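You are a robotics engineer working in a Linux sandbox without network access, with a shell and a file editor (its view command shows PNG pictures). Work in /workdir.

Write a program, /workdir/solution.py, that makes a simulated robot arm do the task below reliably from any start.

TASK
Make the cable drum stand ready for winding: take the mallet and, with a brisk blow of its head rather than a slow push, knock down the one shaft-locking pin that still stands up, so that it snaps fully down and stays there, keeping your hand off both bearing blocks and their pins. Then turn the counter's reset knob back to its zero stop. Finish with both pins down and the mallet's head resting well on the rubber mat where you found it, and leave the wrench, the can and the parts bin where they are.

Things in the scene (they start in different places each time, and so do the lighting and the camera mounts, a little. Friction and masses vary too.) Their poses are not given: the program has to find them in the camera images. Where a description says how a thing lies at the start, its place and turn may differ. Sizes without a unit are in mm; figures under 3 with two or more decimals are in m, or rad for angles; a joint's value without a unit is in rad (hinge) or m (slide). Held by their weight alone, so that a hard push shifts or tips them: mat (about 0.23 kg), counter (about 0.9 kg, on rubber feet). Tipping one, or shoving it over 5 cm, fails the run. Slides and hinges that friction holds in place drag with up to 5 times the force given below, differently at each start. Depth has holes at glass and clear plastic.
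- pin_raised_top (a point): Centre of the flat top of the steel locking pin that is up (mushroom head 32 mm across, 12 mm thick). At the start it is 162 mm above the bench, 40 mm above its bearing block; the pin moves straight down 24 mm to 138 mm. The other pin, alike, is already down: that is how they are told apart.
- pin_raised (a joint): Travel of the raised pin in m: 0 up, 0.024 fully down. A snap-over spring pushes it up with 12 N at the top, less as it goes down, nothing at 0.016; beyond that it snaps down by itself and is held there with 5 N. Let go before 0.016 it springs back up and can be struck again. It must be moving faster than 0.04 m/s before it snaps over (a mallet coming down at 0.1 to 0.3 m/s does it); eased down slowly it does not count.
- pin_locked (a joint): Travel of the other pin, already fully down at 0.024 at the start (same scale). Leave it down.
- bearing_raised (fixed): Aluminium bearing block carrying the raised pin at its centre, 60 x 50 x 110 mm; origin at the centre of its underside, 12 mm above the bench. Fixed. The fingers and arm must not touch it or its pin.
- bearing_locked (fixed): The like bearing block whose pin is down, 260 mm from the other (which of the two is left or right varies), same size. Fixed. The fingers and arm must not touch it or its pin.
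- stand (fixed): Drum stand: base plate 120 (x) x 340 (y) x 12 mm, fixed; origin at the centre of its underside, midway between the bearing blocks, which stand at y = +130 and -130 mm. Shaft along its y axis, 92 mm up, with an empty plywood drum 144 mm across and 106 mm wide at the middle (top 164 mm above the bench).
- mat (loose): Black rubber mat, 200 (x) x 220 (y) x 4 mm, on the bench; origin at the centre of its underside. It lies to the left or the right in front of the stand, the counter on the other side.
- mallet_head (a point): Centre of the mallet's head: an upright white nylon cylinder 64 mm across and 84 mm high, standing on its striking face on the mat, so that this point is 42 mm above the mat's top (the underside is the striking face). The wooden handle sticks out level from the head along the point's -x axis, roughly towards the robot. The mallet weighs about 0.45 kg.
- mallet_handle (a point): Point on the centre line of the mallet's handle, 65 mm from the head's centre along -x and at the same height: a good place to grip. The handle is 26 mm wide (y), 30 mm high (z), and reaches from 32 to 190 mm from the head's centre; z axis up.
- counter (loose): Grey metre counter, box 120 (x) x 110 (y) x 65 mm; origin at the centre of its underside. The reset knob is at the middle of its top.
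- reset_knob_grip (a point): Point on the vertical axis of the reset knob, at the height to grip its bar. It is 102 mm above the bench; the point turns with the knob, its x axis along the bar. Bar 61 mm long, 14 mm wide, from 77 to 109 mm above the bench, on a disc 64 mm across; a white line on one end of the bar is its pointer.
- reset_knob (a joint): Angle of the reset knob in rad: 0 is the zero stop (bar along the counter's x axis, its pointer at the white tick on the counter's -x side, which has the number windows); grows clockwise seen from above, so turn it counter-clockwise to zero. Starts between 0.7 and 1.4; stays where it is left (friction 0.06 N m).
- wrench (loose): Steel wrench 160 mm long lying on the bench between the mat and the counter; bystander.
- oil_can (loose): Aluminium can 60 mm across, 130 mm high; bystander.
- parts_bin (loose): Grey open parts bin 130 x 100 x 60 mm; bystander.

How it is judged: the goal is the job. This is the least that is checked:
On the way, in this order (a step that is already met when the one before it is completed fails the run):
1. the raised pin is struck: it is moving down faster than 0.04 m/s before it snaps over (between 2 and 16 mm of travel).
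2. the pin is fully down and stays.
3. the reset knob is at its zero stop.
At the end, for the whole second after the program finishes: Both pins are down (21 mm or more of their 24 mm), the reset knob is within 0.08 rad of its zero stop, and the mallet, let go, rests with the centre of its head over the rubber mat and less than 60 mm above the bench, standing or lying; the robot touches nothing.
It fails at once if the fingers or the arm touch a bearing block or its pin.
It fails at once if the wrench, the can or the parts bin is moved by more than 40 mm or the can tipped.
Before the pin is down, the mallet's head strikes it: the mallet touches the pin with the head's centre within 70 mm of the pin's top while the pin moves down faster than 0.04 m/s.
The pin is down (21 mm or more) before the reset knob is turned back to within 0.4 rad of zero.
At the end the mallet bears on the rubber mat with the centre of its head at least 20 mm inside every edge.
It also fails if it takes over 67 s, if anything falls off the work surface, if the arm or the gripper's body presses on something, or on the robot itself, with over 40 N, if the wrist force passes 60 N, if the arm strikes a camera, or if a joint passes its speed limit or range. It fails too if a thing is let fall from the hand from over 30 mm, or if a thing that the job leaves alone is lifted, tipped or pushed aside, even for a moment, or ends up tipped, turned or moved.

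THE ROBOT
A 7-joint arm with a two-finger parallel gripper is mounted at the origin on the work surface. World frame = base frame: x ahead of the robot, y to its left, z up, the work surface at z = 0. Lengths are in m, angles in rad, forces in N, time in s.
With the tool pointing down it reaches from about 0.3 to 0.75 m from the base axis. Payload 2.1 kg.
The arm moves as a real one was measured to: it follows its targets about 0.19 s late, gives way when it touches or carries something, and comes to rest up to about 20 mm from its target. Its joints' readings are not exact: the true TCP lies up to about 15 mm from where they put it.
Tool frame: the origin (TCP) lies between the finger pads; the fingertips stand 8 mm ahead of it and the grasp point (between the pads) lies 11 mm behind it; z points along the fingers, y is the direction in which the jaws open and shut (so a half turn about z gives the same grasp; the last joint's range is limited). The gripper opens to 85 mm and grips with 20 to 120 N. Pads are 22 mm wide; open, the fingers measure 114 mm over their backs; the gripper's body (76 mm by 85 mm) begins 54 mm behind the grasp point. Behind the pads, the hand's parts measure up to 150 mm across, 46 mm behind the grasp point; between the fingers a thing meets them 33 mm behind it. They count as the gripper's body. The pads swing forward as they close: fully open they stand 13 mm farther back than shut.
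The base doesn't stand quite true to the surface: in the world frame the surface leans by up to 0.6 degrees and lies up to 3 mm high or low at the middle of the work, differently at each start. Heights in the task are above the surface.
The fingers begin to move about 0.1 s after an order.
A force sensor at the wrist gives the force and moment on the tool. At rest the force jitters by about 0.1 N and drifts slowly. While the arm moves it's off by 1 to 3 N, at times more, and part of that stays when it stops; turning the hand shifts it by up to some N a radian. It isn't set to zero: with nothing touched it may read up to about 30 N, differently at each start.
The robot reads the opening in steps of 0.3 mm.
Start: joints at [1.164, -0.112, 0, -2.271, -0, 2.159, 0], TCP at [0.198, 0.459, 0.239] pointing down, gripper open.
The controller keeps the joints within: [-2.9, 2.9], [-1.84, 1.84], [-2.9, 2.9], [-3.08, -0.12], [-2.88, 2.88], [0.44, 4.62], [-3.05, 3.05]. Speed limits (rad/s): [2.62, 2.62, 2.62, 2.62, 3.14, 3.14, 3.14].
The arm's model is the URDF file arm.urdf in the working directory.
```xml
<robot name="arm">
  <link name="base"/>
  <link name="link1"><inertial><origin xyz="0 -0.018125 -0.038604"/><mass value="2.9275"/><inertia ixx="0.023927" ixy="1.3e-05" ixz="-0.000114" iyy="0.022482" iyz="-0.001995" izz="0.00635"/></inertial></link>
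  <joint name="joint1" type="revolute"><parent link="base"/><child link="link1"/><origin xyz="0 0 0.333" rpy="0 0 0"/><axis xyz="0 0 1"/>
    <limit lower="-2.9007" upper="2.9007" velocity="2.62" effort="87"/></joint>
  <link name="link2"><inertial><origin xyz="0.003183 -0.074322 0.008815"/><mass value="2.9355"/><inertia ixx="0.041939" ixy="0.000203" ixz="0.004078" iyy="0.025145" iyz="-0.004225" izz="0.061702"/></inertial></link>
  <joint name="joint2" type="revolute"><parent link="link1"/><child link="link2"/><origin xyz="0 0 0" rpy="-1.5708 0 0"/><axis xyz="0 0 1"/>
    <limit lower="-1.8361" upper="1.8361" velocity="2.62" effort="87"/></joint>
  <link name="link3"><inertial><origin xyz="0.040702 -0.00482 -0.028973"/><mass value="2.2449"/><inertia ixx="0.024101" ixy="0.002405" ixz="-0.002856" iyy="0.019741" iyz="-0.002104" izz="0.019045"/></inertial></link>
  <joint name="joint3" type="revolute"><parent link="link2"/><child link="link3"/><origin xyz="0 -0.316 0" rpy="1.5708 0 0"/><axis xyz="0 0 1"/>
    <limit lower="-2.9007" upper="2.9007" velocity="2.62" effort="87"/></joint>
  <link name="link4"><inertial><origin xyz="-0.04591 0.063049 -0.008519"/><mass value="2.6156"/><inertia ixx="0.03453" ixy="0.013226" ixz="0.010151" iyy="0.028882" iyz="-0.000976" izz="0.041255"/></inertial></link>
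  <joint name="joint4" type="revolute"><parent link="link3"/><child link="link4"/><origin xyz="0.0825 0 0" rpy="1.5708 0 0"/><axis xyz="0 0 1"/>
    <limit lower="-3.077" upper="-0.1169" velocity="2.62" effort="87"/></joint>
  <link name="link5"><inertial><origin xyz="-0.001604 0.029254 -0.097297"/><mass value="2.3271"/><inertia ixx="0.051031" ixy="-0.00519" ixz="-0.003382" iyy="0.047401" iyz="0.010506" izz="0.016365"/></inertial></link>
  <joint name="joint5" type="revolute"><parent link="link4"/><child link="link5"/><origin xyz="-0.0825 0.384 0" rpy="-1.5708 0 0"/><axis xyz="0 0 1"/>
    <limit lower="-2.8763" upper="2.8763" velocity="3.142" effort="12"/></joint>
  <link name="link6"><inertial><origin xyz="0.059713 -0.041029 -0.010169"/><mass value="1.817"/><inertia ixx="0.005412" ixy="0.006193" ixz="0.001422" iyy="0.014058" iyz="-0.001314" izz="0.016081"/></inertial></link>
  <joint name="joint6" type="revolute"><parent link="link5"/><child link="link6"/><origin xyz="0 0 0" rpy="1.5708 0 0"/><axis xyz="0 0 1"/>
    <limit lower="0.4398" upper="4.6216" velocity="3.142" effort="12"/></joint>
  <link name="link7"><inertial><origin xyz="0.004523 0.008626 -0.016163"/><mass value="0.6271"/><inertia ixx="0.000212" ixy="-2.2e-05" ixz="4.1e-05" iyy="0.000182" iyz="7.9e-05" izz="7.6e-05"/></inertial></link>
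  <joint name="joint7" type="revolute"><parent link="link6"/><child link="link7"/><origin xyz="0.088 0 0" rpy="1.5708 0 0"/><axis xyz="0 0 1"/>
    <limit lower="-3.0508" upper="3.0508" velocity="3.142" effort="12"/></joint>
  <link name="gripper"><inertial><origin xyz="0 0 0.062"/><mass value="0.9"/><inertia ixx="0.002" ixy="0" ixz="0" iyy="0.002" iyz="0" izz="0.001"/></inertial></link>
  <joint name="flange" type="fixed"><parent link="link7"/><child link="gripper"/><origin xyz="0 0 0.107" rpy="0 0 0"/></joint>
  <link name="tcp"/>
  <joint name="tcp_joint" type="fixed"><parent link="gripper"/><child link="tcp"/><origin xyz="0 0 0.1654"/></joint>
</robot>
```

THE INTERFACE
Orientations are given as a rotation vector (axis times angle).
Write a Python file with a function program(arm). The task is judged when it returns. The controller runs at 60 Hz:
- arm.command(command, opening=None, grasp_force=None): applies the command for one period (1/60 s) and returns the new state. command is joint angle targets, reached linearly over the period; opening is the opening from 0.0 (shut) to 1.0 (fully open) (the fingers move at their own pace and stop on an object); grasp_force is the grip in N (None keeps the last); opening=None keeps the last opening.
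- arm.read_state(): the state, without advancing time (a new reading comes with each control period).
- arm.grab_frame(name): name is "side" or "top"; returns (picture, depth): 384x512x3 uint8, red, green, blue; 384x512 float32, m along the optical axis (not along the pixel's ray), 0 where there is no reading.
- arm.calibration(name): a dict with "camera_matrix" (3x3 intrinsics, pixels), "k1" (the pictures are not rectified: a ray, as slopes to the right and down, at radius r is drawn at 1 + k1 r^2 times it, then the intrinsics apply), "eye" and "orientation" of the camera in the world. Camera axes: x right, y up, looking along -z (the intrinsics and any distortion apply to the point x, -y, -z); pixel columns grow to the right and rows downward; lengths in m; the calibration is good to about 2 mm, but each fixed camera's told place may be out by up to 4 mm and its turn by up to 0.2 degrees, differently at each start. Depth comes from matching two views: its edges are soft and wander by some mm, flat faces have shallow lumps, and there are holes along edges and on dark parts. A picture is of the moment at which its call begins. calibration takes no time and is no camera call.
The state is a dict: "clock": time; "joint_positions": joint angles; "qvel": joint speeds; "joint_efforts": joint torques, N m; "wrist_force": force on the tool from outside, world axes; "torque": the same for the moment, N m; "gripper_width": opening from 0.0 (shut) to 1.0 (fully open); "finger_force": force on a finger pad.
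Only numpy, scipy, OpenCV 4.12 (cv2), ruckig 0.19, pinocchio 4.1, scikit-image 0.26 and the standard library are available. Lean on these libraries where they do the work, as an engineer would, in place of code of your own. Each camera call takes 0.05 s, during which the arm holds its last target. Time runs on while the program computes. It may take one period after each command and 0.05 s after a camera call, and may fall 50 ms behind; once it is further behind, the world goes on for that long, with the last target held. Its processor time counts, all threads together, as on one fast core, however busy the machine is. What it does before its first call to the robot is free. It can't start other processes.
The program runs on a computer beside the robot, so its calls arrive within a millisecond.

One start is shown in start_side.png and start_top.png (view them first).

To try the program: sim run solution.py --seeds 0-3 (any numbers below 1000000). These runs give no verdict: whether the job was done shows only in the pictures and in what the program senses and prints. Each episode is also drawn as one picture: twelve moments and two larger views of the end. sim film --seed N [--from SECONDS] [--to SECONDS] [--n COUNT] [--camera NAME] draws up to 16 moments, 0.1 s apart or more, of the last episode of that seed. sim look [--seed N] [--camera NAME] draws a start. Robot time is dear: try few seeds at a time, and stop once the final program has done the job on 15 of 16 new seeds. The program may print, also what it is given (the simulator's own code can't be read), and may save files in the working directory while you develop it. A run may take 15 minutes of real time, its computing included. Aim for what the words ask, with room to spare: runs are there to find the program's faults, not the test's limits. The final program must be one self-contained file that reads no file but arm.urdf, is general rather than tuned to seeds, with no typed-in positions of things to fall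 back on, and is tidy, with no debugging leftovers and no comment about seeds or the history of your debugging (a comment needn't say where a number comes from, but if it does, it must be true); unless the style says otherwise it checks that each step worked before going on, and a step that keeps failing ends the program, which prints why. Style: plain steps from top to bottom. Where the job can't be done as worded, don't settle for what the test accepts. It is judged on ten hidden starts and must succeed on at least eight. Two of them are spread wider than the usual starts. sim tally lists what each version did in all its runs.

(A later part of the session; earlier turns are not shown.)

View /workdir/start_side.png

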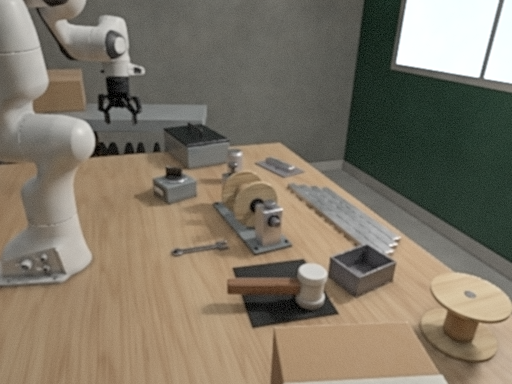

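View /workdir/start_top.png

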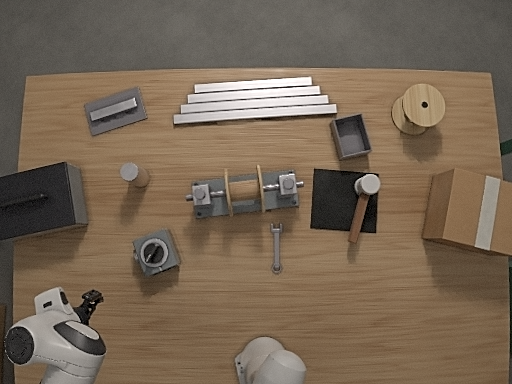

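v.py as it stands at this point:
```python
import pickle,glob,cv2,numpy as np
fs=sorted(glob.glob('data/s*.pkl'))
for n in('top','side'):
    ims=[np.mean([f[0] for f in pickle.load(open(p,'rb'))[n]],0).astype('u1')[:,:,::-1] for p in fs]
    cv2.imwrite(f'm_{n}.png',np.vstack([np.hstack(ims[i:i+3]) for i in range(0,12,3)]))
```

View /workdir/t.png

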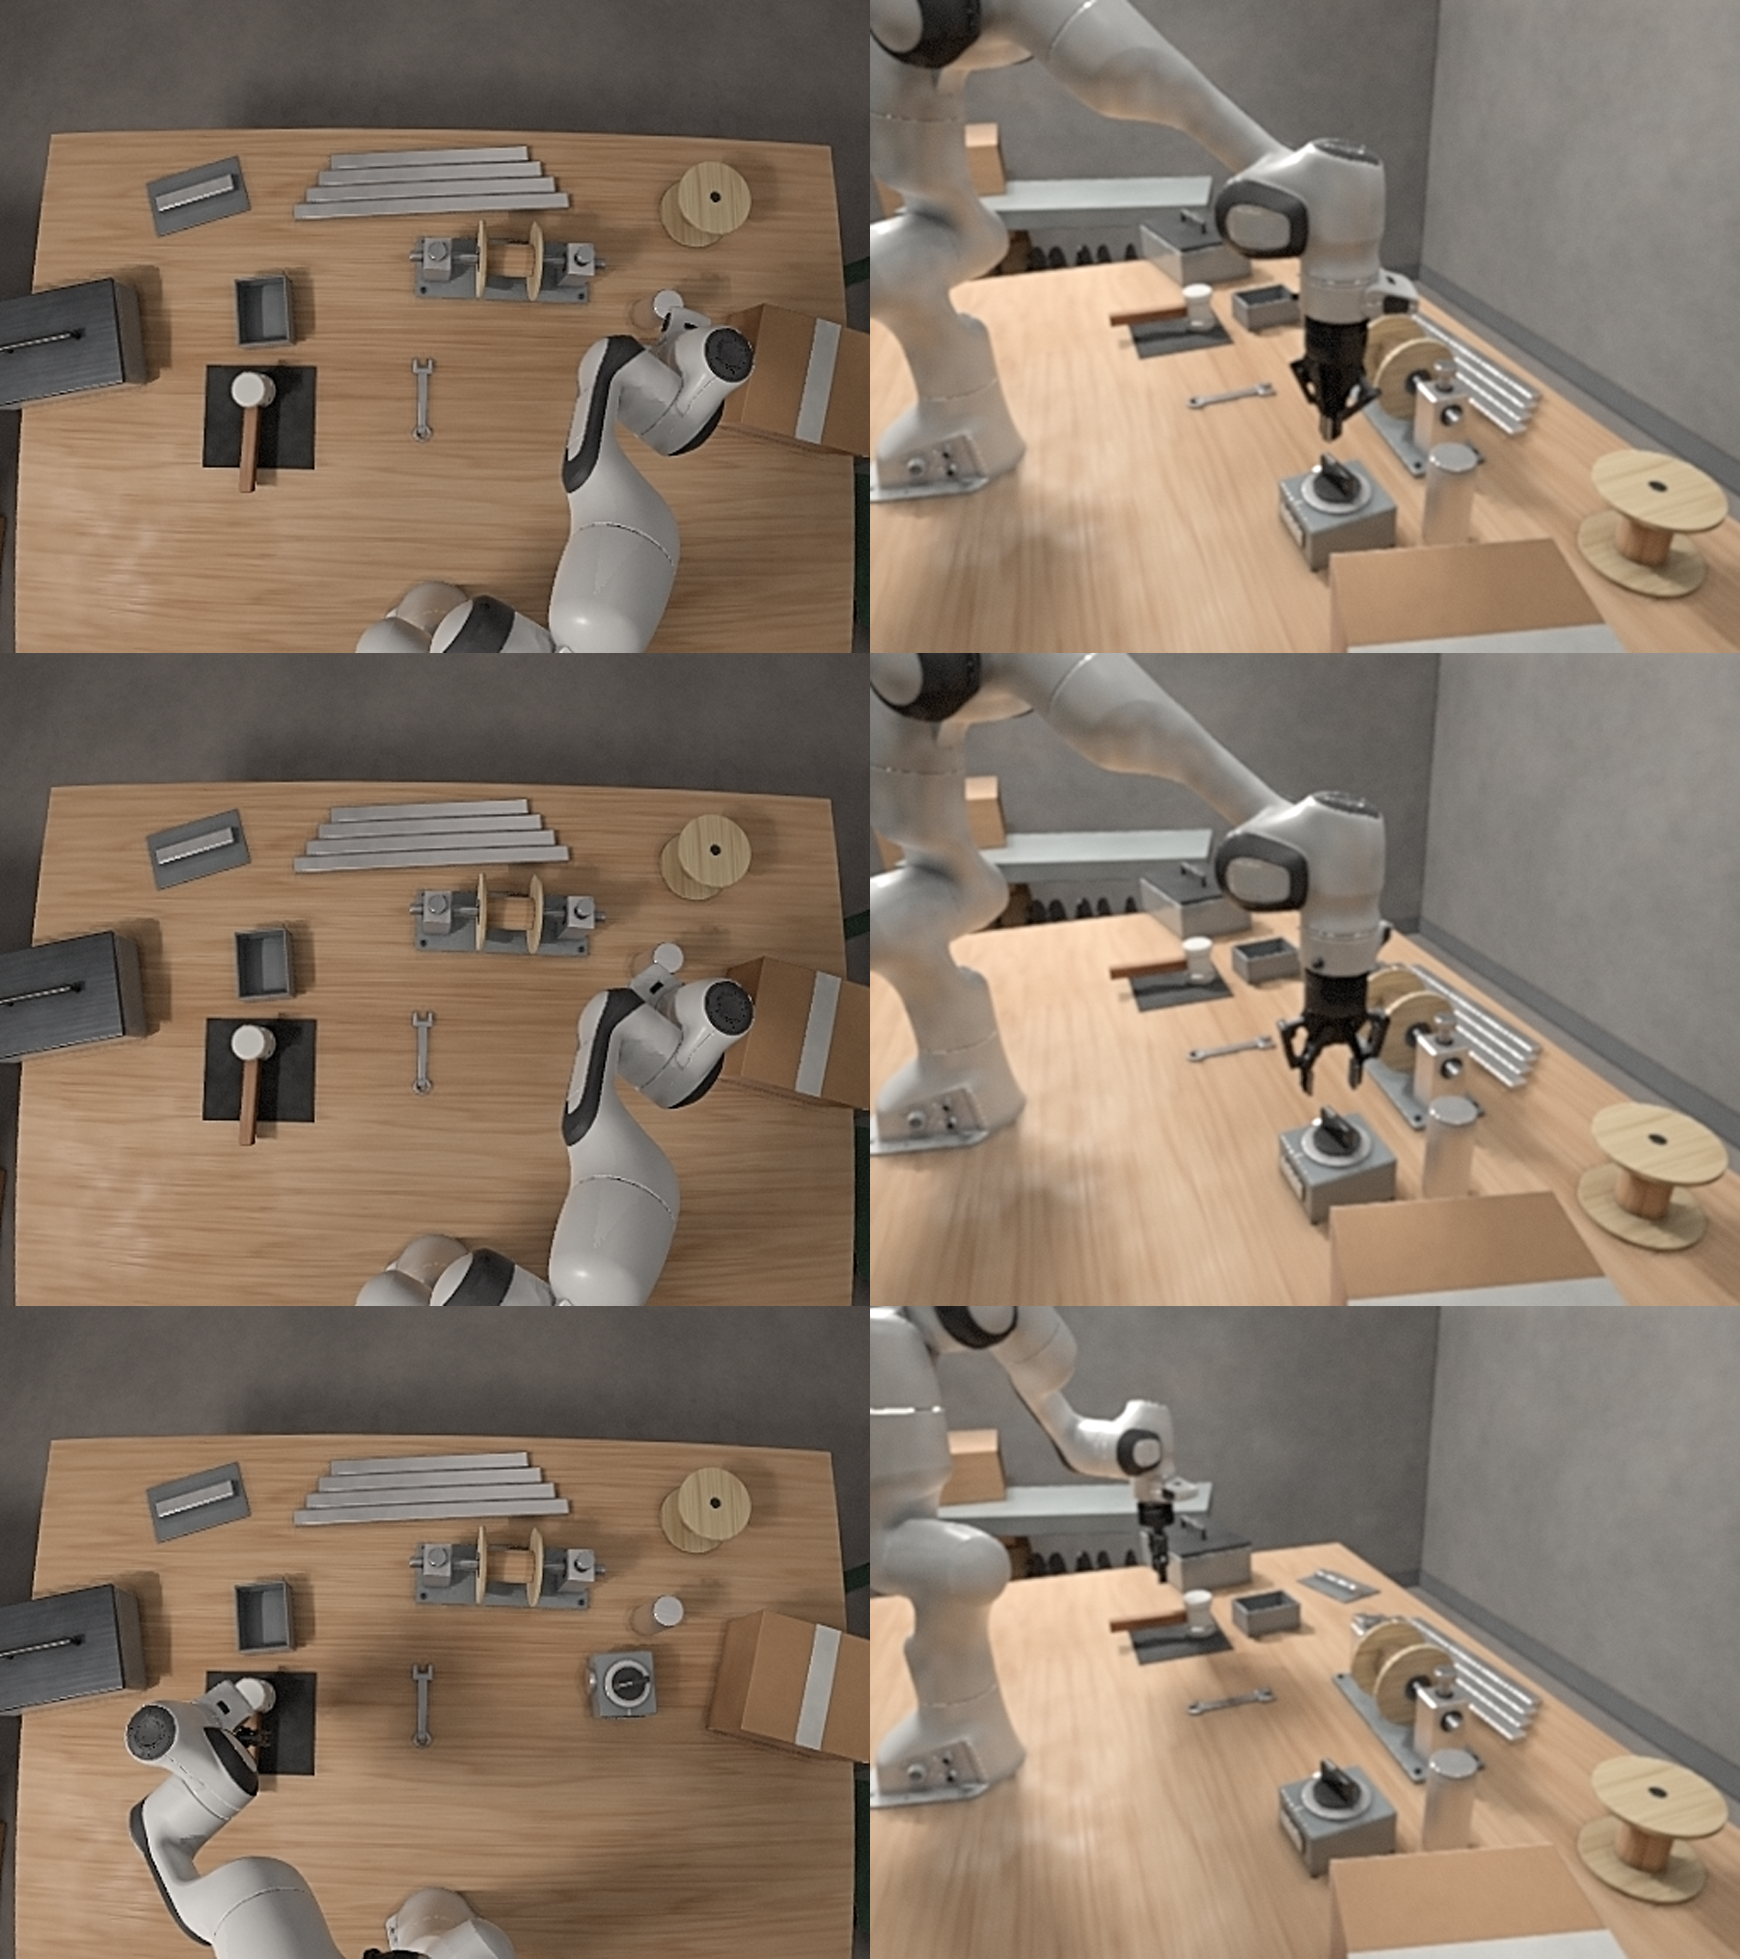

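```bash
cd /workdir; cat > solution.py <<'E'
"""Knock the raised locking pin down with the mallet, put the mallet back, zero the counter.

Things are found by fitting their known shapes to maps made from the top camera. The joint
readings are off by some millimetres, so the heights that matter are found by a light touch,
and the hand gives way sideways while it holds the knob.

A hand pose is (x, y, z, yaw) of the TCP, with the tool pointing down.
"""
import cv2
import numpy as np
import pinocchio
import ruckig
from scipy import ndimage, optimize
from scipy.spatial.transform import Rotation

cv2.setNumThreads(1)

# Robot
DT = 1 / 60
LAG = 0.19
FULL_OPENING = 0.085
TIP_AHEAD = 0.008             # fingertips ahead of the TCP
GRASP_BEHIND = 0.011          # grasp point behind the TCP
TRAVEL_Z = 0.25               # TCP height at which hand and mallet clear the drum
TIME_LIMIT = 67.0

# Things; heights are above the bench
PIN_Y, PIN_UP, PIN_DOWN = 0.130, 0.162, 0.138
MAT_HALF = np.array([0.100, 0.110])
HEAD_TOP, HANDLE_Z, HANDLE_WIDTH, HANDLE_GRIP = 0.088, 0.046, 0.026, 0.065
BAR_TOP, BAR_WIDTH, BAR_GRIP_Z = 0.109, 0.014, 0.106

# Maps of the bench, seen from straight above
CELL = 0.002
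MAP_ORIGIN = np.array([0.10, -0.62])
MAP_SHAPE = (380, 620)
MAP_XY = MAP_ORIGIN + CELL * np.stack(np.indices(MAP_SHAPE), -1)
TALLEST = 0.19                # anything higher is the robot itself


class StepFailed(Exception):
    """A step did not work; the message says why."""


def require(condition, why):
    if not condition:
        raise StepFailed(why)


def rot(angle):
    c, s = np.cos(angle), np.sin(angle)
    return np.array([[c, -s], [s, c]])


def nearest(angle, reference, period):
    """The angle plus whole periods that comes nearest to the reference."""
    return angle + period * np.round((reference - angle) / period)


def azimuth(point):
    return np.arctan2(point[1], point[0])


# ---------------------------------------------------------------- seeing

def sample(image, xy):
    return ndimage.map_coordinates(image, ((xy - MAP_ORIGIN) / CELL).T, order=1, output=float)


class Camera:
    """The top camera."""

    def __init__(self, arm):
        self.arm = arm
        cal = arm.calibration("top")
        self.matrix, self.k1, self.eye = cal["camera_matrix"], cal["k1"], np.asarray(cal["eye"])
        self.axes = Rotation.from_rotvec(cal["orientation"]).as_matrix() @ np.diag([1.0, -1, -1])
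        pixels = np.indices((384, 512))[::-1].reshape(2, -1).T.astype(np.float32)
        slopes = cv2.undistortPointsIter(pixels[:, None], self.matrix, np.array([self.k1, 0, 0, 0]),
                                         None, None, (cv2.TERM_CRITERIA_COUNT, 10, 0))[:, 0]
        self.rays = (np.c_[slopes, np.ones(len(slopes))] @ self.axes.T).reshape(384, 512, 3)

    def project(self, points):
        local = (points - self.eye) @ self.axes
        slopes = local[..., :2] / local[..., 2:]
        slopes *= 1 + self.k1 * (slopes ** 2).sum(-1, keepdims=True)
        return slopes * np.diag(self.matrix)[:2] + self.matrix[:2, 2]

    def look(self, frames=4):
        pictures, depths = zip(*(self.arm.grab_frame("top") for _ in range(frames)))
        readings = (np.array(depths) > 0).sum(0)
        depth = np.where(readings > 0, np.sum(depths, 0) / np.maximum(readings, 1), np.nan)
        grey = np.mean(pictures, (0, 3), dtype=np.float32)
        return View(self, grey, self.eye + self.rays * depth[..., None])


class View:
    """One look at the scene: the picture, the bench plane and a map of heights above it."""

    def __init__(self, camera, grey, points):
        self.camera, self.grey = camera, grey
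        flat = points[::3, ::3].reshape(-1, 3)
        flat = flat[(np.abs(flat - [0.43, 0, 0]) < [0.29, 0.55, 0.03]).all(1)]
        terms = np.c_[flat[:, :2], np.ones(len(flat))]
        error = flat[:, 2] - np.median(flat[:, 2])
        for tolerance in (0.012, 0.008, 0.005, 0.004):
            keep = np.abs(error) < tolerance
            self.plane = np.linalg.lstsq(terms[keep], flat[keep, 2], rcond=None)[0]
            error = flat[:, 2] - terms @ self.plane

        dense = cv2.resize(points.astype(np.float32), None, fx=2, fy=2).reshape(-1, 3)
        dense = dense[dense[:, 2] < TALLEST]
        cells = np.rint((dense[:, :2] - MAP_ORIGIN) / CELL).astype(int)
        inside = ((cells >= 0) & (cells < MAP_SHAPE)).all(1)
        above = (dense[:, 2] - self.bench(dense[:, :2])).astype(np.float32)
        heights = np.full(MAP_SHAPE, -1, np.float32)
        np.maximum.at(heights, tuple(cells[inside].T), above[inside])
        filled = cv2.morphologyEx(heights, cv2.MORPH_CLOSE, np.ones((3, 3), np.uint8))
        self.heights = np.maximum(np.where(heights < -0.5, filled, heights), 0)

    def bench(self, xy):
        return xy @ self.plane[:2] + self.plane[2]

    def brightness(self, xy, height):
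        """The picture at points that lie at a known height above the bench."""
        points = np.concatenate([xy, (self.bench(xy) + height)[..., None]], -1)
        pixels = np.moveaxis(self.camera.project(points)[..., ::-1], -1, 0)
        return ndimage.map_coordinates(self.grey, pixels, order=1, mode="nearest")


class Shape:
    """How a thing appears in a map, given as value(x, y) over region(x, y) in its own frame."""

    STRIDE = 3                # map cells per step of the coarse search

    def __init__(self, name, value, region, yaws, tolerance):
        self.name, self.yaws, self.tolerance = name, yaws, tolerance
        half = 0.24
        x, y = np.mgrid[-half:half:481j, -half:half:481j]
        soft = ndimage.gaussian_filter(value(x, y).astype(np.float32), 3)
        used = region(x, y) & (np.indices(x.shape) % 3 == 0).all(0)
        self.points, self.values = np.c_[x[used], y[used]], soft[used]
        self.radius = int(np.linalg.norm(self.points, axis=1).max() / (self.STRIDE * CELL)) + 1
        grid = np.stack(np.indices((2 * self.radius + 1,) * 2), -1) - self.radius
        self.templates = []
        for yaw in yaws:
            local = np.moveaxis(grid * self.STRIDE * CELL @ rot(yaw), -1, 0)
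            self.templates.append((ndimage.map_coordinates(soft, (local + half) * 1000, order=1),
                                   region(*local).astype(np.float32)))

    def find(self, image, near=None, within=0.0):
        """Pose (x, y, yaw) of the best match, anywhere or within a distance of a point."""
        coarse = np.pad(cv2.blur(image, (3, 3))[::self.STRIDE, ::self.STRIDE], self.radius)
        places = MAP_XY[::self.STRIDE, ::self.STRIDE]
        barred = 0 if near is None else 1e6 * (np.linalg.norm(places - near, axis=-1) > within)
        costs = np.array([cv2.matchTemplate(coarse, template, cv2.TM_SQDIFF, mask=mask) / mask.sum()
                          + barred for template, mask in self.templates])
        k, i, j = np.unravel_index(costs.argmin(), costs.shape)

        smooth = cv2.GaussianBlur(image, (0, 0), 0.8)
        fit = optimize.least_squares(
            lambda pose: sample(smooth, self.points @ rot(pose[2]).T + pose[:2]) - self.values,
            [*places[i, j], self.yaws[k]], loss="soft_l1", f_scale=self.tolerance / 2,
            x_scale=[0.001, 0.001, 0.02], max_nfev=25)
        require(np.abs(fit.fun).mean() < self.tolerance, f"the {self.name} is not to be seen")
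        return fit.x


def box(x, y, size_x, size_y):
    return (np.abs(x) <= size_x / 2) & (np.abs(y) <= size_y / 2)


def disc(x, y, diameter):
    return np.hypot(x, y) <= diameter / 2


def stand_heights(x, y):
    y = np.abs(y)

    def roller(radius, span):
        return (span & (np.abs(x) < radius)) * (0.092 + np.sqrt(np.maximum(radius ** 2 - x ** 2, 0)))

    return np.max([0.012 * box(x, y, 0.120, 0.340), 0.122 * box(x, y - PIN_Y, 0.060, 0.050),
                   (PIN_UP + PIN_DOWN) / 2 * disc(x, y - PIN_Y, 0.032),
                   roller(0.072, np.abs(y - 0.049) < 0.004), roller(0.030, y < 0.049),
                   roller(0.010, y < 0.170)], 0)


STAND = Shape("stand", stand_heights, lambda x, y: box(x, y, 0.16, 0.36),
              np.arange(-1.0, 1.01, 0.1), 0.016)
MALLET = Shape("mallet",
               lambda x, y: np.maximum(HEAD_TOP * disc(x, y, 0.064),
                                       0.061 * box(x + 0.095, y, 0.190, HANDLE_WIDTH)),
               lambda x, y: disc(x, y, 0.104) | box(x + 0.105, y, 0.21, 0.07),
               np.arange(-1.4, 1.41, 0.1), 0.016)
COUNTER = Shape("counter",
                lambda x, y: np.maximum(0.065 * box(x, y, 0.120, 0.110), 0.085 * disc(x, y, 0.064)),
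                lambda x, y: box(x, y, 0.15, 0.14), np.arange(-1.5, 1.6, 0.15), 0.016)
BAR = Shape("knob's bar",
            lambda x, y: np.max([BAR_TOP * box(x, y, 0.061, BAR_WIDTH), 0.077 * disc(x, y, 0.064),
                                 np.full_like(x, 0.066)], 0),
            lambda x, y: disc(x, y, 0.09), np.arange(-1.5, 1.6, 0.15), 0.010)
MAT = Shape("mat", lambda x, y: box(x, y, *2 * MAT_HALF),
            lambda x, y: box(x, y, *2 * MAT_HALF + 0.04), np.arange(-0.7, 0.71, 0.1), 0.35)


def find_mat(view, head):
    """The mat is the dark rectangle at bench level under the mallet's head."""
    brightness = view.brightness(MAP_XY, 0.004)
    dark = np.clip((0.7 - brightness / np.median(brightness)) / 0.3, 0, 1)
    dark[view.heights > 0.02] = 0.5
    return MAT.find(dark.astype(np.float32), near=head, within=0.15)


def pin_height(view, xy):
    return np.median(sample(view.heights, xy + 0.003 * np.mgrid[-2:3, -2:3].reshape(2, -1).T))


def pin_is_down(view, xy):
    return abs(pin_height(view, xy) - PIN_DOWN) < 0.008


def find_knob(view):
    """The knob's axis, the direction of its bar, and its angle from the zero stop."""
    counter = COUNTER.find(view.heights)
    bar = BAR.find(view.heights, near=counter[:2], within=0.015)
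    # The box is nearly square, but only one of its quarter turns fits the knob's range.
    angle = nearest(counter[2] - bar[2], 0.65, np.pi / 2)
    return (counter[:2] + bar[:2]) / 2, bar[2], angle


# ---------------------------------------------------------------- moving

MODEL = pinocchio.buildModelFromUrdf("arm.urdf")
DATA = MODEL.createData()
TCP = MODEL.getFrameId("tcp")
IK_JOINTS = [0, 1, 3, 4, 5, 6]        # joint 3 stays put, which keeps the elbow up


def forward(q):
    pinocchio.framesForwardKinematics(MODEL, DATA, q)
    return DATA.oMf[TCP]


def inverse(pose, q):
    q = q.copy()
    wanted = np.diag([1.0, 1, -1])
    wanted[:2, :2] = rot(pose[3]) * [1, -1]
    for _ in range(20):
        frame = forward(q)
        error = np.r_[pose[:3] - frame.translation, pinocchio.log3(wanted @ frame.rotation.T)]
        if np.abs(error).max() < 1e-5:
            return q
        jacobian = pinocchio.computeFrameJacobian(MODEL, DATA, q, TCP, pinocchio.LOCAL_WORLD_ALIGNED)
        q[IK_JOINTS] += np.linalg.solve(jacobian[:, IK_JOINTS], error)
    raise StepFailed(f"the arm cannot reach {np.round(pose, 3)}")


class Hand:
    """Moves the hand. A slowly integrated trim makes up for the arm's sag and friction."""

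    def __init__(self, arm):
        self.arm = arm
        self.read(arm.read_state())
        self.q = np.array(self.state["joint_positions"])
        self.target = self.pose.copy()
        self.expected = self.pose.copy()
        self.trim = np.zeros(4)
        self.opening, self.grip = None, None

    def read(self, state):
        self.state = state
        frame = forward(np.asarray(state["joint_positions"]))
        yaw = nearest(azimuth(frame.rotation[:, 0]), azimuth(frame.translation), 2 * np.pi)
        self.pose = np.r_[frame.translation, yaw]
        self.wrench = np.r_[state["wrist_force"], state["torque"]]
        self.width = state["gripper_width"] * FULL_OPENING

    def step(self, trimming=True):
        """One control period towards the target."""
        self.expected += (self.target - self.expected) * DT / LAG
        if trimming and (np.abs(self.target - self.expected) < [0.01, 0.01, 0.01, 0.04]).all():
            limit = np.array([0.025, 0.025, 0.03, 0.06])
            self.trim = np.clip(self.trim + 2.5 * DT * (self.expected - self.pose), -limit, limit)
        self.q = inverse(self.target + self.trim, self.q)
        self.read(self.arm.command(self.q, self.opening, self.grip))

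    def fingers(self, width, grip=None):
        self.opening, self.grip = width / FULL_OPENING, grip

    def wait(self, seconds, trimming=True):
        """Hold the target; returns the mean wrench over that time."""
        wrenches = []
        for _ in range(round(seconds / DT)):
            self.step(trimming)
            wrenches.append(self.wrench)
        return np.mean(wrenches, 0)

    def settle(self):
        """Wait for the hand to come to rest at its target; returns the wrench there."""
        for _ in range(round(1.2 / DT)):
            self.step()
            if (np.abs(self.target - self.pose) < [0.002, 0.002, 0.003, 0.025]).all():
                break
        return self.wait(0.15)

    def path(self, goal, climb):
        """Targets from here to the goal, swinging round the base; climb is the vertical speed."""
        def cylindrical(pose):
            return [np.hypot(pose[0], pose[1]), azimuth(pose), pose[2], pose[3]]

        request, trajectory = ruckig.InputParameter(4), ruckig.Trajectory(4)
        request.current_position, request.target_position = cylindrical(self.target), cylindrical(goal)
        request.max_velocity = [0.3, 1.1, climb, 1.2]
        request.max_acceleration = [0.9, 2.2, 1.2, 3.0]
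        request.max_jerk = [6.0, 12.0, 12.0, 20.0]
        request.synchronization = ruckig.Synchronization.Phase
        ruckig.Ruckig(4).calculate(request, trajectory)
        for t in np.arange(DT, trajectory.duration + DT, DT):
            radius, angle, z, yaw = trajectory.at_time(min(t, trajectory.duration))[0]
            yield np.array([radius * np.cos(angle), radius * np.sin(angle), z, yaw])

    def move(self, xy, z, yaw, climb=0.25):
        for self.target in self.path([*xy, z, yaw], climb):
            self.step()

    def move_z(self, z):
        self.move(self.target[:2], z, self.target[3])

    def travel(self, xy, yaw):
        """Rise to the travel height, then go over to a place."""
        self.move_z(TRAVEL_Z)
        self.wait(LAG)
        self.move(xy, TRAVEL_Z, yaw)

    def lower(self, z, speed, force):
        """Go down to z, but stop on contact. Returns the height of the contact, or None."""
        rest = self.settle()
        targets = list(self.path([*self.target[:2], z, self.target[3]], speed))
        pressed = 0
        for self.target in targets + targets[-1:] * round(2 * LAG / DT):
            self.step(trimming=not pressed)
            pressed = pressed + 1 if self.wrench[2] - rest[2] > force else 0
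            if pressed == 3:
                self.target[2] = self.expected[2] = self.pose[2]
                return self.pose[2]
        return None

    def touch(self, z, what, force=3.5):
        """Feel for a surface that the TCP should meet near z; returns where it does."""
        self.move_z(z + 0.028)
        contact = self.lower(z - 0.022, 0.025, force)
        require(contact is not None, f"{what} was not felt where it was seen")
        return contact

    def comply(self, rest, press):
        """One period of giving way to sideways forces while pressing down with a set force."""
        force = self.wrench[:3] - rest[:3] - [0, 0, press]
        force -= np.clip(force, -0.7, 0.7)
        self.target[:3] += np.clip(force / 200, -0.04, 0.04) * DT
        self.step(trimming=False)

    def stand_back(self, side):
        """Go near the base, on the left (+1) or right (-1), out of the camera's way."""
        self.travel([0.29, 0.25 * side], 0.3 * side)
        self.wait(0.3)


# ---------------------------------------------------------------- the steps

def pick_up_mallet(hand, view, mallet):
    """Returns the grip's pose and the amount by which the hand's height reads too high."""
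    head, yaw = mallet[:2], mallet[2]
    hand.fingers(0.0, 20)
    hand.travel(head, yaw)
    on_head = view.bench(head) + HEAD_TOP + TIP_AHEAD
    z_error = hand.touch(on_head, "the mallet's head") - on_head

    grip = head - HANDLE_GRIP * rot(yaw)[:, 0]
    hand.move_z(on_head + z_error + 0.02)
    hand.fingers(0.074)
    hand.move(grip, hand.target[2], yaw)
    blocked = hand.lower(view.bench(grip) + HANDLE_Z - GRASP_BEHIND + z_error, 0.08, 7.0)
    require(blocked is None, "the fingers met something on the way down to the handle")
    for width in np.linspace(0.074, 0.015, 45):
        hand.fingers(width, 20)
        hand.step(trimming=False)
    hand.fingers(0.0, 120)
    hand.wait(0.5, trimming=False)
    require(abs(hand.width - HANDLE_WIDTH) < 0.005, "the fingers did not close on the handle")
    return hand.pose.copy(), z_error


def strike(hand, on_pin, reach):
    """One blow from above; it ends once the hand is `reach` below where the head meets the pin."""
    hand.move_z(on_pin + 0.05)
    rest = hand.settle()
    targets = list(hand.path([*hand.target[:2], on_pin - reach - 0.025, hand.target[3]], 0.25))
    for hand.target in targets + targets[-1:] * round(0.4 / DT):
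        hand.step(trimming=False)
        if hand.pose[2] < on_pin - reach or hand.wrench[2] - rest[2] > 30:
            break
    hand.target[2] = hand.expected[2] = hand.pose[2]
    hand.move_z(TRAVEL_Z)


def knock_pin_down(hand, camera, view, stand, pin, grasp):
    """Line the head up on the pin with a light touch, strike, and look whether it stayed down."""
    yaw = np.clip(azimuth(pin), stand[2] - 0.3, stand[2] + 0.3)
    over_pin = pin - HANDLE_GRIP * rot(yaw)[:, 0]
    on_pin = grasp[2] - view.bench(grasp[:2]) - 0.004 + view.bench(pin) + PIN_UP
    for reach in (0.020, 0.024, 0.028):
        hand.travel(over_pin, yaw)
        require(abs(hand.width - HANDLE_WIDTH) < 0.005, "the mallet is no longer in the hand")
        on_pin = hand.touch(on_pin, "the raised pin")
        strike(hand, on_pin, reach)
        hand.stand_back(np.sign(grasp[1]))
        if pin_is_down(camera.look(), pin):
            return
    raise StepFailed("the pin is still up after three blows")


def put_mallet_back(hand, mallet, mat, grasp):
    """Stand the mallet where it was, moved inwards if that was near an edge of the mat."""
    on_mat = (mallet[:2] - mat[:2]) @ rot(mat[2])
    inwards = rot(mat[2]) @ (np.clip(on_mat, 0.055 - MAT_HALF, MAT_HALF - 0.055) - on_mat)
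    hand.travel(grasp[:2] + inwards, grasp[3])
    hand.touch(grasp[2], "the mat", force=4.5)
    hand.wait(0.2, trimming=False)
    for width in np.linspace(HANDLE_WIDTH, 0.070, 40):
        hand.fingers(width, 20)
        hand.step(trimming=False)
    hand.wait(0.2, trimming=False)
    require(hand.width > 0.06, "the fingers did not let go of the mallet")


def turn_knob(hand, view, z_error):
    """Grip the bar and turn it counter-clockwise; returns whether the stop was felt."""
    axis, bar, angle = find_knob(view)
    yaw = nearest(bar, azimuth(axis) - angle / 2, np.pi)
    grip_z = view.bench(axis) + BAR_GRIP_Z - GRASP_BEHIND + z_error
    hand.fingers(0.060, 20)
    hand.travel(axis, yaw)
    hand.move_z(grip_z + 0.04)
    require(hand.lower(grip_z, 0.06, 6.0) is None, "the fingers met something above the knob")

    rest = hand.settle()
    for width in np.r_[np.linspace(0.060, 0.008, 80), np.zeros(15)]:
        hand.fingers(width, 30)
        hand.comply(rest, 0)
    require(abs(hand.width - BAR_WIDTH) < 0.005, "the fingers did not close on the knob's bar")

    # Pressing down a little helps the counter's feet to hold. The knob's drag is measured on the
    # way, and the stop shows as a rise of the torque above it.
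    zero, drag, felt = yaw + angle, [], False
    for _ in range(round(0.4 / DT)):
        hand.comply(rest, 6)
    while not felt and hand.pose[3] < zero + 0.15 and hand.target[3] < zero + 0.3:
        hand.target[3] += DT * (0.6 if hand.target[3] < zero - 0.15 else 0.15)
        hand.comply(rest, 6)
        drag.append(rest[5] - hand.wrench[5])
        if hand.pose[3] > zero - 0.2 and len(drag) > 30:
            felt = np.mean(drag[-3:]) > np.median(drag[15:]) + 0.2
    hand.target[3] = hand.pose[3] - hand.trim[3]
    for _ in range(round(0.5 / DT)):
        hand.comply(rest, 0)
    for width in np.linspace(BAR_WIDTH, 0.050, 35):
        hand.fingers(width, 20)
        hand.step(trimming=False)
    hand.wait(0.15, trimming=False)
    hand.stand_back(-np.sign(axis[1]))
    return felt


def do_job(arm):
    camera, hand = Camera(arm), Hand(arm)

    # 1. Find everything.
    view = camera.look()
    stand, mallet = STAND.find(view.heights), MALLET.find(view.heights)
    mat = find_mat(view, mallet[:2])
    locked_pin, raised_pin = sorted((stand[:2] + side * PIN_Y * rot(stand[2])[:, 1] for side in (1, -1)),
                                    key=lambda xy: pin_height(view, xy))
    require(pin_height(view, raised_pin) - pin_height(view, locked_pin) > 0.01,
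            "neither pin is seen to stand higher than the other")

    # 2. Take the mallet, knock the pin down and put the mallet back.
    grasp, z_error = pick_up_mallet(hand, view, mallet)
    knock_pin_down(hand, camera, view, stand, raised_pin, grasp)
    view = camera.look()
    put_mallet_back(hand, mallet, mat, grasp)

    # 3. Turn the knob to its stop.
    felt = turn_knob(hand, view, z_error)
    view = camera.look()
    print("felt", felt, find_knob(view), MALLET.find(view.heights), mallet, mat, z_error)


def program(arm):
    try:
        do_job(arm)
    except StepFailed as why:
        print("Stopped:", why)
E
cat > dbg_tail.py <<'E'

_program=program
def program(arm):
    import pickle
    log=[];frames=[]
    H={}
    _init=Hand.__init__
    def init(self,a): _init(self,a);H['h']=self
    Hand.__init__=init
    import sys
    class W:
        def __getattr__(s,n): return getattr(arm,n)
        def command(s,q,o=None,g=None):
            st=arm.command(q,o,g);h=H['h'];T=forward(np.asarray(st['joint_positions']));f=sys._getframe(2);names=[]
            while f.f_code.co_name not in('do_job',): names.append(f.f_code.co_name);f=f.f_back
            log.append(('/'.join(names[::-1]),np.r_[st['clock'],h.target,T.translation,nearest(azimuth(T.rotation[:,0]),h.target[3],2*np.pi),st['wrist_force'],st['torque'],st['gripper_width']*85,h.trim,T.rotation[:2,2]]))
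            return st
        def grab_frame(s,n):
            f=arm.grab_frame(n);frames.append(f);return f
    try:_program(W())
    finally:
        cal=arm.calibration('top');name='data/r_%d.pkl'%int(abs(cal['eye'][0]*1e6))
        pickle.dump(dict(log=log,frames=frames,cal=cal),open(name,'wb'));print(name)
E
cat > off.py <<'E'
import pickle,glob,time,sys
from solution import *
import solution as S
class Fake:
    def __init__(s,cal,fr):s.cal=cal;s.fr=list(fr)
    def calibration(s,n):return s.cal
    def grab_frame(s,n):return s.fr.pop(0)
if __name__=='__main__':
  _ls=optimize.least_squares;res=[]
  def ls(*a,**k):f=_ls(*a,**k);res.append(np.abs(f.fun).mean());return f
  optimize.least_squares=ls
  for p in sorted(glob.glob('data/s*.pkl')):
    d=pickle.load(open(p,'rb'));t=time.process_time();res.clear()
    v=Camera(Fake(d['top_cal'],d['top'])).look()
    s=STAND.find(v.heights);m=MALLET.find(v.heights);mat=find_mat(v,m[:2]);k=find_knob(v)
    print(p[5:],'%.2f'%(time.process_time()-t),mat.round(3),(MAT_HALF-abs((m[:2]-mat[:2])@rot(mat[2]))).round(3),'%.2f'%k[2],np.round(res,4))
E
OMP_NUM_THREADS=1 python off.py
```

```text
s0_915.pkl 0.49 [ 0.388 -0.234 -0.018] [0.087 0.102] 1.10 [0.0101 0.0075 0.0889 0.0082 0.0049]
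s10_5483.pkl 0.48 [0.392 0.3   0.049] [0.057 0.075] 0.90 [0.01   0.0075 0.1103 0.0083 0.0049]
s11_5486.pkl 0.44 [ 0.498 -0.227  0.002] [0.061 0.062] 0.82 [0.0079 0.0071 0.0815 0.0086 0.005 ]
s1_914.pkl 0.45 [0.377 0.347 0.009] [0.05  0.107] -0.13 [0.0109 0.0082 0.1323 0.0085 0.0035]
s2_1854.pkl 0.46 [0.478 0.296 0.03 ] [0.061 0.047] 1.08 [0.0087 0.0084 0.1079 0.0084 0.0034]
s3_1850.pkl 0.44 [0.44  0.254 0.035] [0.069 0.102] 1.12 [0.0109 0.0072 0.0997 0.0094 0.0046]
s3_1852.pkl 0.45 [0.364 0.378 0.002] [0.071 0.079] 0.89 [0.0108 0.0091 0.1328 0.0083 0.0034]
s3_1857.pkl 0.44 [0.521 0.363 0.083] [0.09  0.074] 1.16 [0.0095 0.0079 0.0911 0.0098 0.0053]
s6_3667.pkl 0.46 [ 0.484  0.397 -0.057] [0.074 0.094] 0.82 [0.0102 0.0088 0.0851 0.009  0.0043]
s7_3670.pkl 0.45 [ 0.432 -0.184  0.06 ] [0.06  0.072] 1.00 [0.0106 0.0075 0.0971 0.0078 0.004 ]
s8_3676.pkl 0.44 [ 0.496 -0.194  0.039] [0.041 0.071] 1.30 [0.0103 0.0075 0.0991 0.0075 0.0041]
s9_3673.pkl 0.44 [0.374 0.273 0.021] [0.075 0.062] 0.98 [0.0096 0.0075 0.0966 0.0089 0.0053]
```

```bash
cd /workdir; python - <<'E'
s=open('solution.py').read()
a=s.index('def find_knob');b=s.index('# ---------------------------------------------------------------- moving')
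s=s[:a]+'''def find_knob(view, zero=None):
    """The knob's axis, the direction of its bar at the zero stop, and its angle from there.

    The counter is nearly square. Of its quarter turns, the right one is that nearest to `zero`
    from an earlier look, or else the one that puts the knob in the range where it starts.
    """
    counter = COUNTER.find(view.heights)
    bar = BAR.find(view.heights, near=counter[:2], within=0.015)
    zero = nearest(counter[2], bar[2] + 1.05 if zero is None else zero, np.pi / 2)
    return (counter[:2] + bar[:2]) / 2, zero, nearest(zero - bar[2], 0.7, np.pi)


'''+s[b:]
s=s.replace('''def turn_knob(hand, view, z_error):''','''def turn_knob(hand, view, axis, zero, angle, z_error):''')
s=s.replace('''    axis, bar, angle = find_knob(view)
    yaw = nearest(bar, azimuth(axis) - angle / 2, np.pi)
''','''    zero = nearest(zero, azimuth(axis) + angle / 2, np.pi)
''').replace("hand.travel(axis, yaw)","hand.travel(axis, zero - angle)").replace("zero, drag, felt = yaw + angle, [], False","drag, felt = [], False")
s=s.replace('''        if pin_is_down(camera.look(), pin):
            return
''','''        view = camera.look()
        if pin_is_down(view, pin):
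            return view
''').replace('''    knock_pin_down(hand, camera, view, stand, raised_pin, grasp)
    view = camera.look()
''','''    view = knock_pin_down(hand, camera, view, stand, raised_pin, grasp)
''').replace('''    felt = turn_knob(hand, view, z_error)
''','''    axis, zero, angle = find_knob(view)
    print(axis,zero,angle)
    felt = turn_knob(hand, view, axis, zero, angle, z_error)
''').replace("felt, find_knob(view),","felt, find_knob(view,zero),")
open('solution.py','w').write(s)
E
cat solution.py dbg_tail.py > dbg.py; sim run dbg.py --seeds 0-0
cat > show.py <<'E'
import pickle,sys,numpy as np
d=pickle.load(open(sys.argv[1],'rb'));np.set_printoptions(suppress=True,linewidth=220,precision=1)
if len(sys.argv)==2:
    last=None
    for n,r in d['log']:
        if n!=last:print('%.2f'%r[0],n,r[5:9]*1000,(r[5:9]-r[1:5])*1000,r[9:12],'%.1f'%r[15]);last=n
else:
    a,b,k=float(sys.argv[2]),float(sys.argv[3]),int(sys.argv[4])
    for n,r in [x for x in d['log'] if a<=x[1][0]<=b][::k]:print('%.2f'%r[0],n[-14:],r[1:5]*1000,r[5:9]*1000,r[9:12],r[12:15]*100,'%.1f'%r[15],r[20:22]*1000)
E
```

```text
seed 0: ran (44.65 s, 0.68 s of it while the program computed)
  peaks (forces smoothed over 0.04 s; joint_speed as a share of its limit): {'wrist_N': 11.48, 'joint_speed': 0.45}
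  printed:
    [ 0.45859463 -0.34979444] 0.0798350917170351 1.4787298672482931
    Stopped: the mallet is not to be seen
    data/r_389892.pkl
seed 0 drawn, picture: /workdir/pics/film_14_0.png
1 run
```

View /workdir/pics/film_14_0.png

```bash
cd /workdir; python show.py data/r_389892.pkl
```

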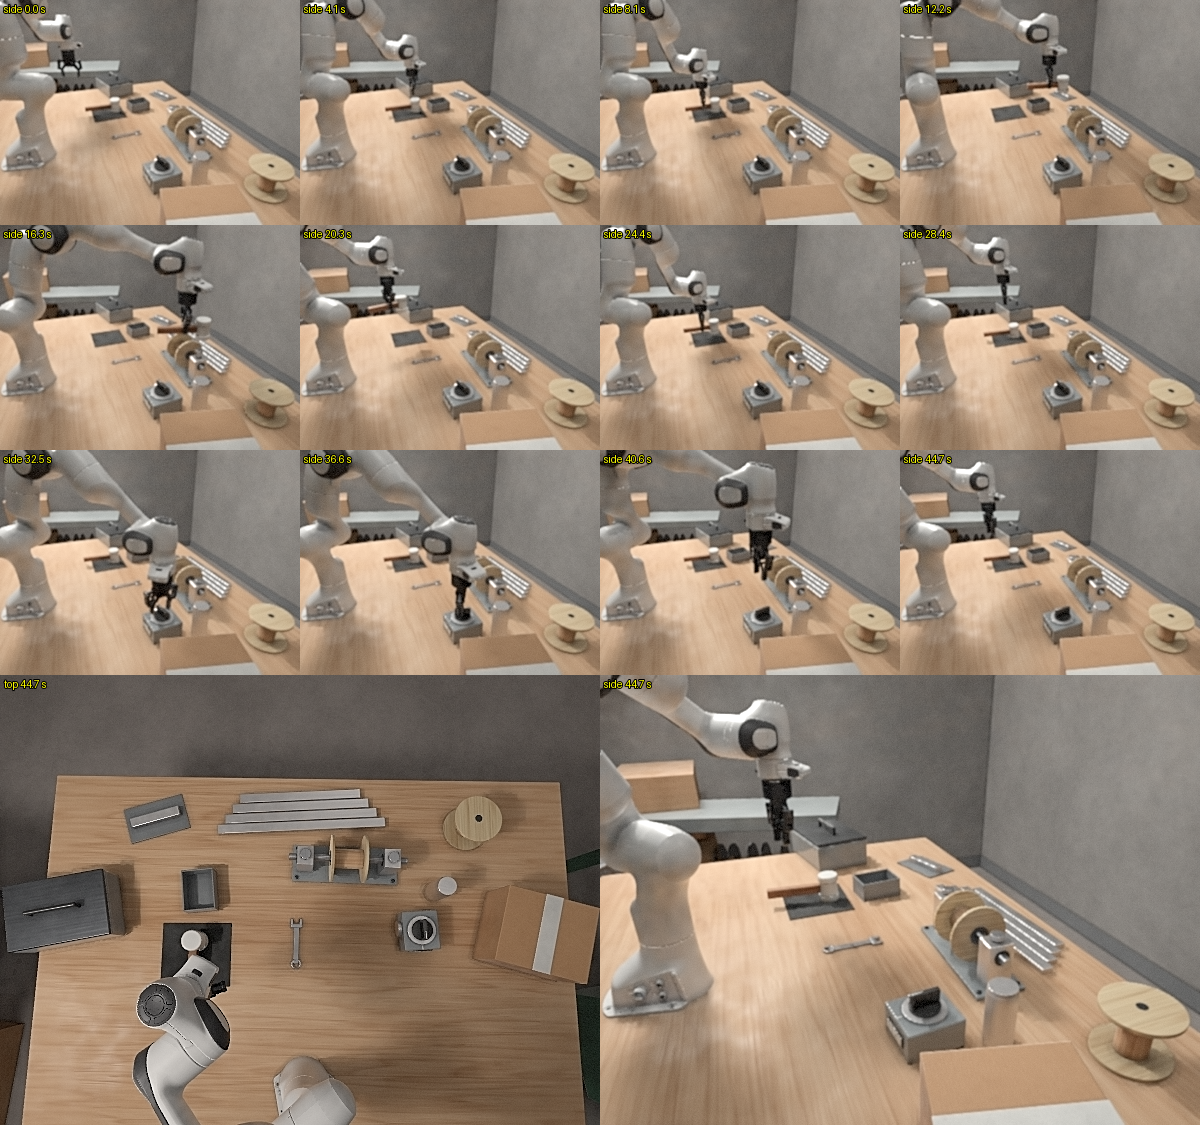

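```text
0.57 pick_up_mallet/travel/move_z/move [ 197.6  458.8  236.6 1164. ] [-0.  -0.  -0.1  0. ] [  4.2   8.  -13.9] 85.1
0.90 pick_up_mallet/travel/wait [ 197.7  459.1  236.8 1164. ] [  0.1   0.3 -13.2   0.1] [  4.1   8.1 -14.1] 51.4
1.08 pick_up_mallet/travel/move [ 198.9  461.7  240.7 1164. ] [ 1.3  2.9 -9.3  0. ] [  4.2   8.5 -13.8] 22.9
2.65 pick_up_mallet/touch/move_z/move [424.7 346.6 253.7   8.6] [-2.  -4.2  3.7 48.3] [  5.6   7.3 -13.9] 0.0
3.45 pick_up_mallet/touch/lower/settle [425.5 346.  143.3 -25.1] [-1.2 -4.8 13.6 14.6] [  4.3   7.8 -15. ] 0.0
4.02 pick_up_mallet/touch/lower/settle/wait [426.8 349.  131.8 -35. ] [ 0.1 -1.8  2.1  4.7] [  4.4   8.2 -13.8] 0.0
4.17 pick_up_mallet/touch/lower [426.9 350.1 132.4 -37.9] [ 0.2 -0.6  2.8  1.8] [  4.5   7.8 -13.9] 0.0
5.33 pick_up_mallet/move_z/move [427.4 351.4 106.5 -40.3] [ 0.7  0.6 -0.  -0.6] [ 3.8  6.5 -9.2] -0.0
5.72 pick_up_mallet/move [428.1 352.2 109.2 -40.2] [  1.5   1.4 -17.3  -0.5] [  4.7   7.6 -14.1] 0.0
6.35 pick_up_mallet/lower/settle [374.7 362.8 124.2 -36.3] [12.9  9.4 -2.3  3.4] [  3.3   8.2 -13.5] 74.0
6.85 pick_up_mallet/lower/settle/wait [360.9 354.9 127.4 -42.7] [-0.8  1.5  0.9 -3. ] [  4.9   7.9 -13.6] 74.0
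7.00 pick_up_mallet/lower [361.9 353.2 127.1 -46.4] [ 0.1 -0.1  0.6 -6.7] [  4.6   8.2 -13.8] 74.0
8.57 pick_up_mallet [358.6 349.   46.2 -47.4] [-3.1 -4.3  0.5 -7.6] [  4.7   7.9 -13.8] 74.0
9.32 pick_up_mallet/wait [360.  350.8  47.5 -46.7] [-1.8 -2.5  1.8 -7. ] [-1.5  5.9 -5.6] 24.6
9.82 knock_pin_down/travel/move_z/move [359.9 351.   47.6 -46.5] [-1.8 -2.4  2.  -6.7] [ 1.9  5.9 -9.7] 24.3
10.95 knock_pin_down/travel/wait [366.4 357.6 228.4 -46.6] [  4.7   4.2 -21.6  -6.8] [  5.2   7.6 -16.3] 24.3
11.13 knock_pin_down/travel/move [365.6 356.8 241.4 -46.6] [ 3.8  3.4 -8.6 -6.9] [  4.4   7.5 -17.2] 24.3
12.87 knock_pin_down/touch/move_z/move [ 601.4 -238.6  240.6 -346.9] [ -6.6  -5.6  -9.4 -21. ] [  3.9   5.1 -18. ] 24.3
13.25 knock_pin_down/touch/lower/settle [ 605.1 -231.9  234.7 -332.6] [-2.9  1.1  4.9 -6.7] [  4.8   8.1 -17.6] 24.3
13.87 knock_pin_down/touch/lower/settle/wait [ 607.8 -231.1  228.7 -330. ] [-0.2  1.9 -1.  -4.2] [  4.5   7.8 -17.8] 24.3
14.02 knock_pin_down/touch/lower [ 609.4 -231.7  230.8 -329.1] [ 1.4  1.3  1.1 -3.2] [  4.5   7.8 -17.6] 24.3
15.35 knock_pin_down/strike/move_z/move [ 611.4 -233.7  205.7 -325.6] [ 3.4 -0.7 -0.1  0.3] [  3.9   8.1 -13.4] 24.3
15.88 knock_pin_down/strike/settle [ 612.7 -234.9  231.  -325.6] [  4.7  -1.9 -24.7   0.3] [  5.4   7.9 -17.9] 24.3
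16.85 knock_pin_down/strike/settle/wait [ 609.9 -233.8  253.5 -325.6] [ 1.9 -0.8 -2.3  0.2] [  4.7   7.8 -18. ] 24.3
17.00 knock_pin_down/strike [ 609.4 -233.6  255.2 -325.6] [ 1.4 -0.6 -0.5  0.3] [  4.7   7.7 -17.9] 24.3
17.70 knock_pin_down/strike/move_z/move [ 599.7 -230.1  182.7 -325.6] [-8.3  2.9 -3.   0.3] [  4.    7.6 -18.7] 24.3
18.28 knock_pin_down/stand_back/travel/wait [ 607.1 -233.3  239.8 -325.7] [ -0.9  -0.3 -10.2   0.2] [  5.4   7.7 -16.8] 24.3
18.47 knock_pin_down/stand_back/travel/move [ 606.9 -233.2  258.7 -325.7] [-1.1 -0.2  8.7  0.2] [  4.6   7.9 -16.7] 24.3
20.13 knock_pin_down/stand_back/wait [291.7 250.6 252.9 331.1] [ 1.7  0.6  2.9 31.1] [  3.2   8.1 -18. ] 24.3
20.63 put_mallet_back/travel/wait [288.7 244.5 252.5 318.5] [-1.3 -5.5  2.5 18.5] [  4.8   8.  -18.1] 24.3
20.82 put_mallet_back/travel/move [289.  244.7 252.5 314.3] [-1.  -5.3  2.5 14.3] [  4.6   8.2 -18. ] 24.3
21.72 put_mallet_back/touch/move_z/move [349.3 339.3 248.3 -23.3] [ -5.5 -11.6  -1.7  23.2] [  5.4   9.4 -17.7] 24.3
22.73 put_mallet_back/touch/lower/settle [355.2 347.7  84.5 -46.2] [ 0.4 -3.2  8.9  0.4] [  4.1   8.  -18.8] 24.3
23.93 put_mallet_back/touch/lower/settle/wait [357.3 353.7  77.6 -46.4] [2.5 2.8 1.9 0.1] [  4.8   8.  -18.1] 24.3
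24.08 put_mallet_back/touch/lower [357.  353.5  77.3 -46.4] [2.3 2.6 1.7 0.1] [  4.8   8.  -17.9] 24.3
25.40 put_mallet_back/wait [351.1 348.   47.1 -47.6] [-3.7 -2.9  0.1 -1. ] [  1.1   4.3 -10.1] 24.3
25.60 put_mallet_back [351.2 348.2  47.2 -49. ] [-3.6 -2.8  0.2 -2.5] [  1.5   5.4 -12. ] 24.3
26.27 put_mallet_back/wait [356.2 353.1  51.  -49. ] [ 1.5  2.2  4.1 -2.4] [  4.7   7.8 -13.6] 64.0
26.56 turn_knob/travel/move_z/move [356.2 353.1  51.  -48.9] [ 1.4  2.2  4.  -2.3] [  4.6   8.3 -13.8] 70.0
27.69 turn_knob/travel/wait [363.3 359.7 239.4 -49.1] [  8.5   8.8 -10.6  -2.5] [  4.7   7.9 -12.8] 60.0
27.88 turn_knob/travel/move [362.5 359.  251.2 -49. ] [ 7.7  8.1  1.2 -2.5] [  4.4   7.8 -13.1] 60.0
29.88 turn_knob/move_z/move [  453.7  -351.8   244.6 -1421.7] [ -4.9  -2.   -5.3 -22.8] [  3.7   6.4 -14. ] 60.0
30.62 turn_knob/lower/settle [  455.1  -348.4   149.5 -1414.8] [ -3.5   1.4   7.8 -15.9] [  3.6   6.7 -15.8] 60.0
31.09 turn_knob/lower/settle/wait [  458.   -350.3   139.2 -1414.3] [ -0.6  -0.5  -2.5 -15.4] [  4.4   7.3 -13.8] 60.0
31.24 turn_knob/lower [  459.9  -351.    142.6 -1413.5] [  1.3  -1.2   1.  -14.6] [  4.6   7.7 -13.7] 60.0
32.44 turn_knob/settle [  456.9  -348.3    96.1 -1398. ] [-1.6  1.5 -5.6  0.9] [  4.2   7.5 -13.5] 60.0
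32.79 turn_knob/settle/wait [  459.8  -350.5    98.8 -1397.9] [ 1.2 -0.7 -2.8  1. ] [  4.1   7.3 -13.2] 60.0
32.94 turn_knob/comply [  460.6  -351.1    99.7 -1398. ] [ 2.  -1.3 -2.   0.9] [  4.2   7.5 -13.7] 60.0
38.83 turn_knob [ 452.4 -360.7  100.3   72.9] [ 6.8 -4.4  4.8 28.7] [  5.    8.  -10.2] 13.4
39.41 turn_knob/wait [ 451.5 -359.9   99.4   73.1] [ 5.9 -3.5  3.9 28.9] [  4.8   8.2 -13.7] 44.3
39.56 turn_knob/stand_back/travel/move_z/move [ 451.6 -359.8   99.4   73.2] [ 5.9 -3.5  3.9 28.9] [  4.7   8.2 -13.7] 50.0
40.49 turn_knob/stand_back/travel/wait [ 449.9 -358.1  241.9   72.6] [ 4.2 -1.8 -8.1 28.4] [  5.5   7.7 -12.1] 50.0
40.67 turn_knob/stand_back/travel/move [ 448.8 -357.3  254.5   72.6] [ 3.2 -0.9  4.5 28.4] [  4.7   7.9 -13.2] 50.0
42.62 turn_knob/stand_back/wait [295.7 254.4 247.4 306.3] [ 5.7  4.4 -2.6  6.3] [  3.7   8.5 -13.5] 50.0
```

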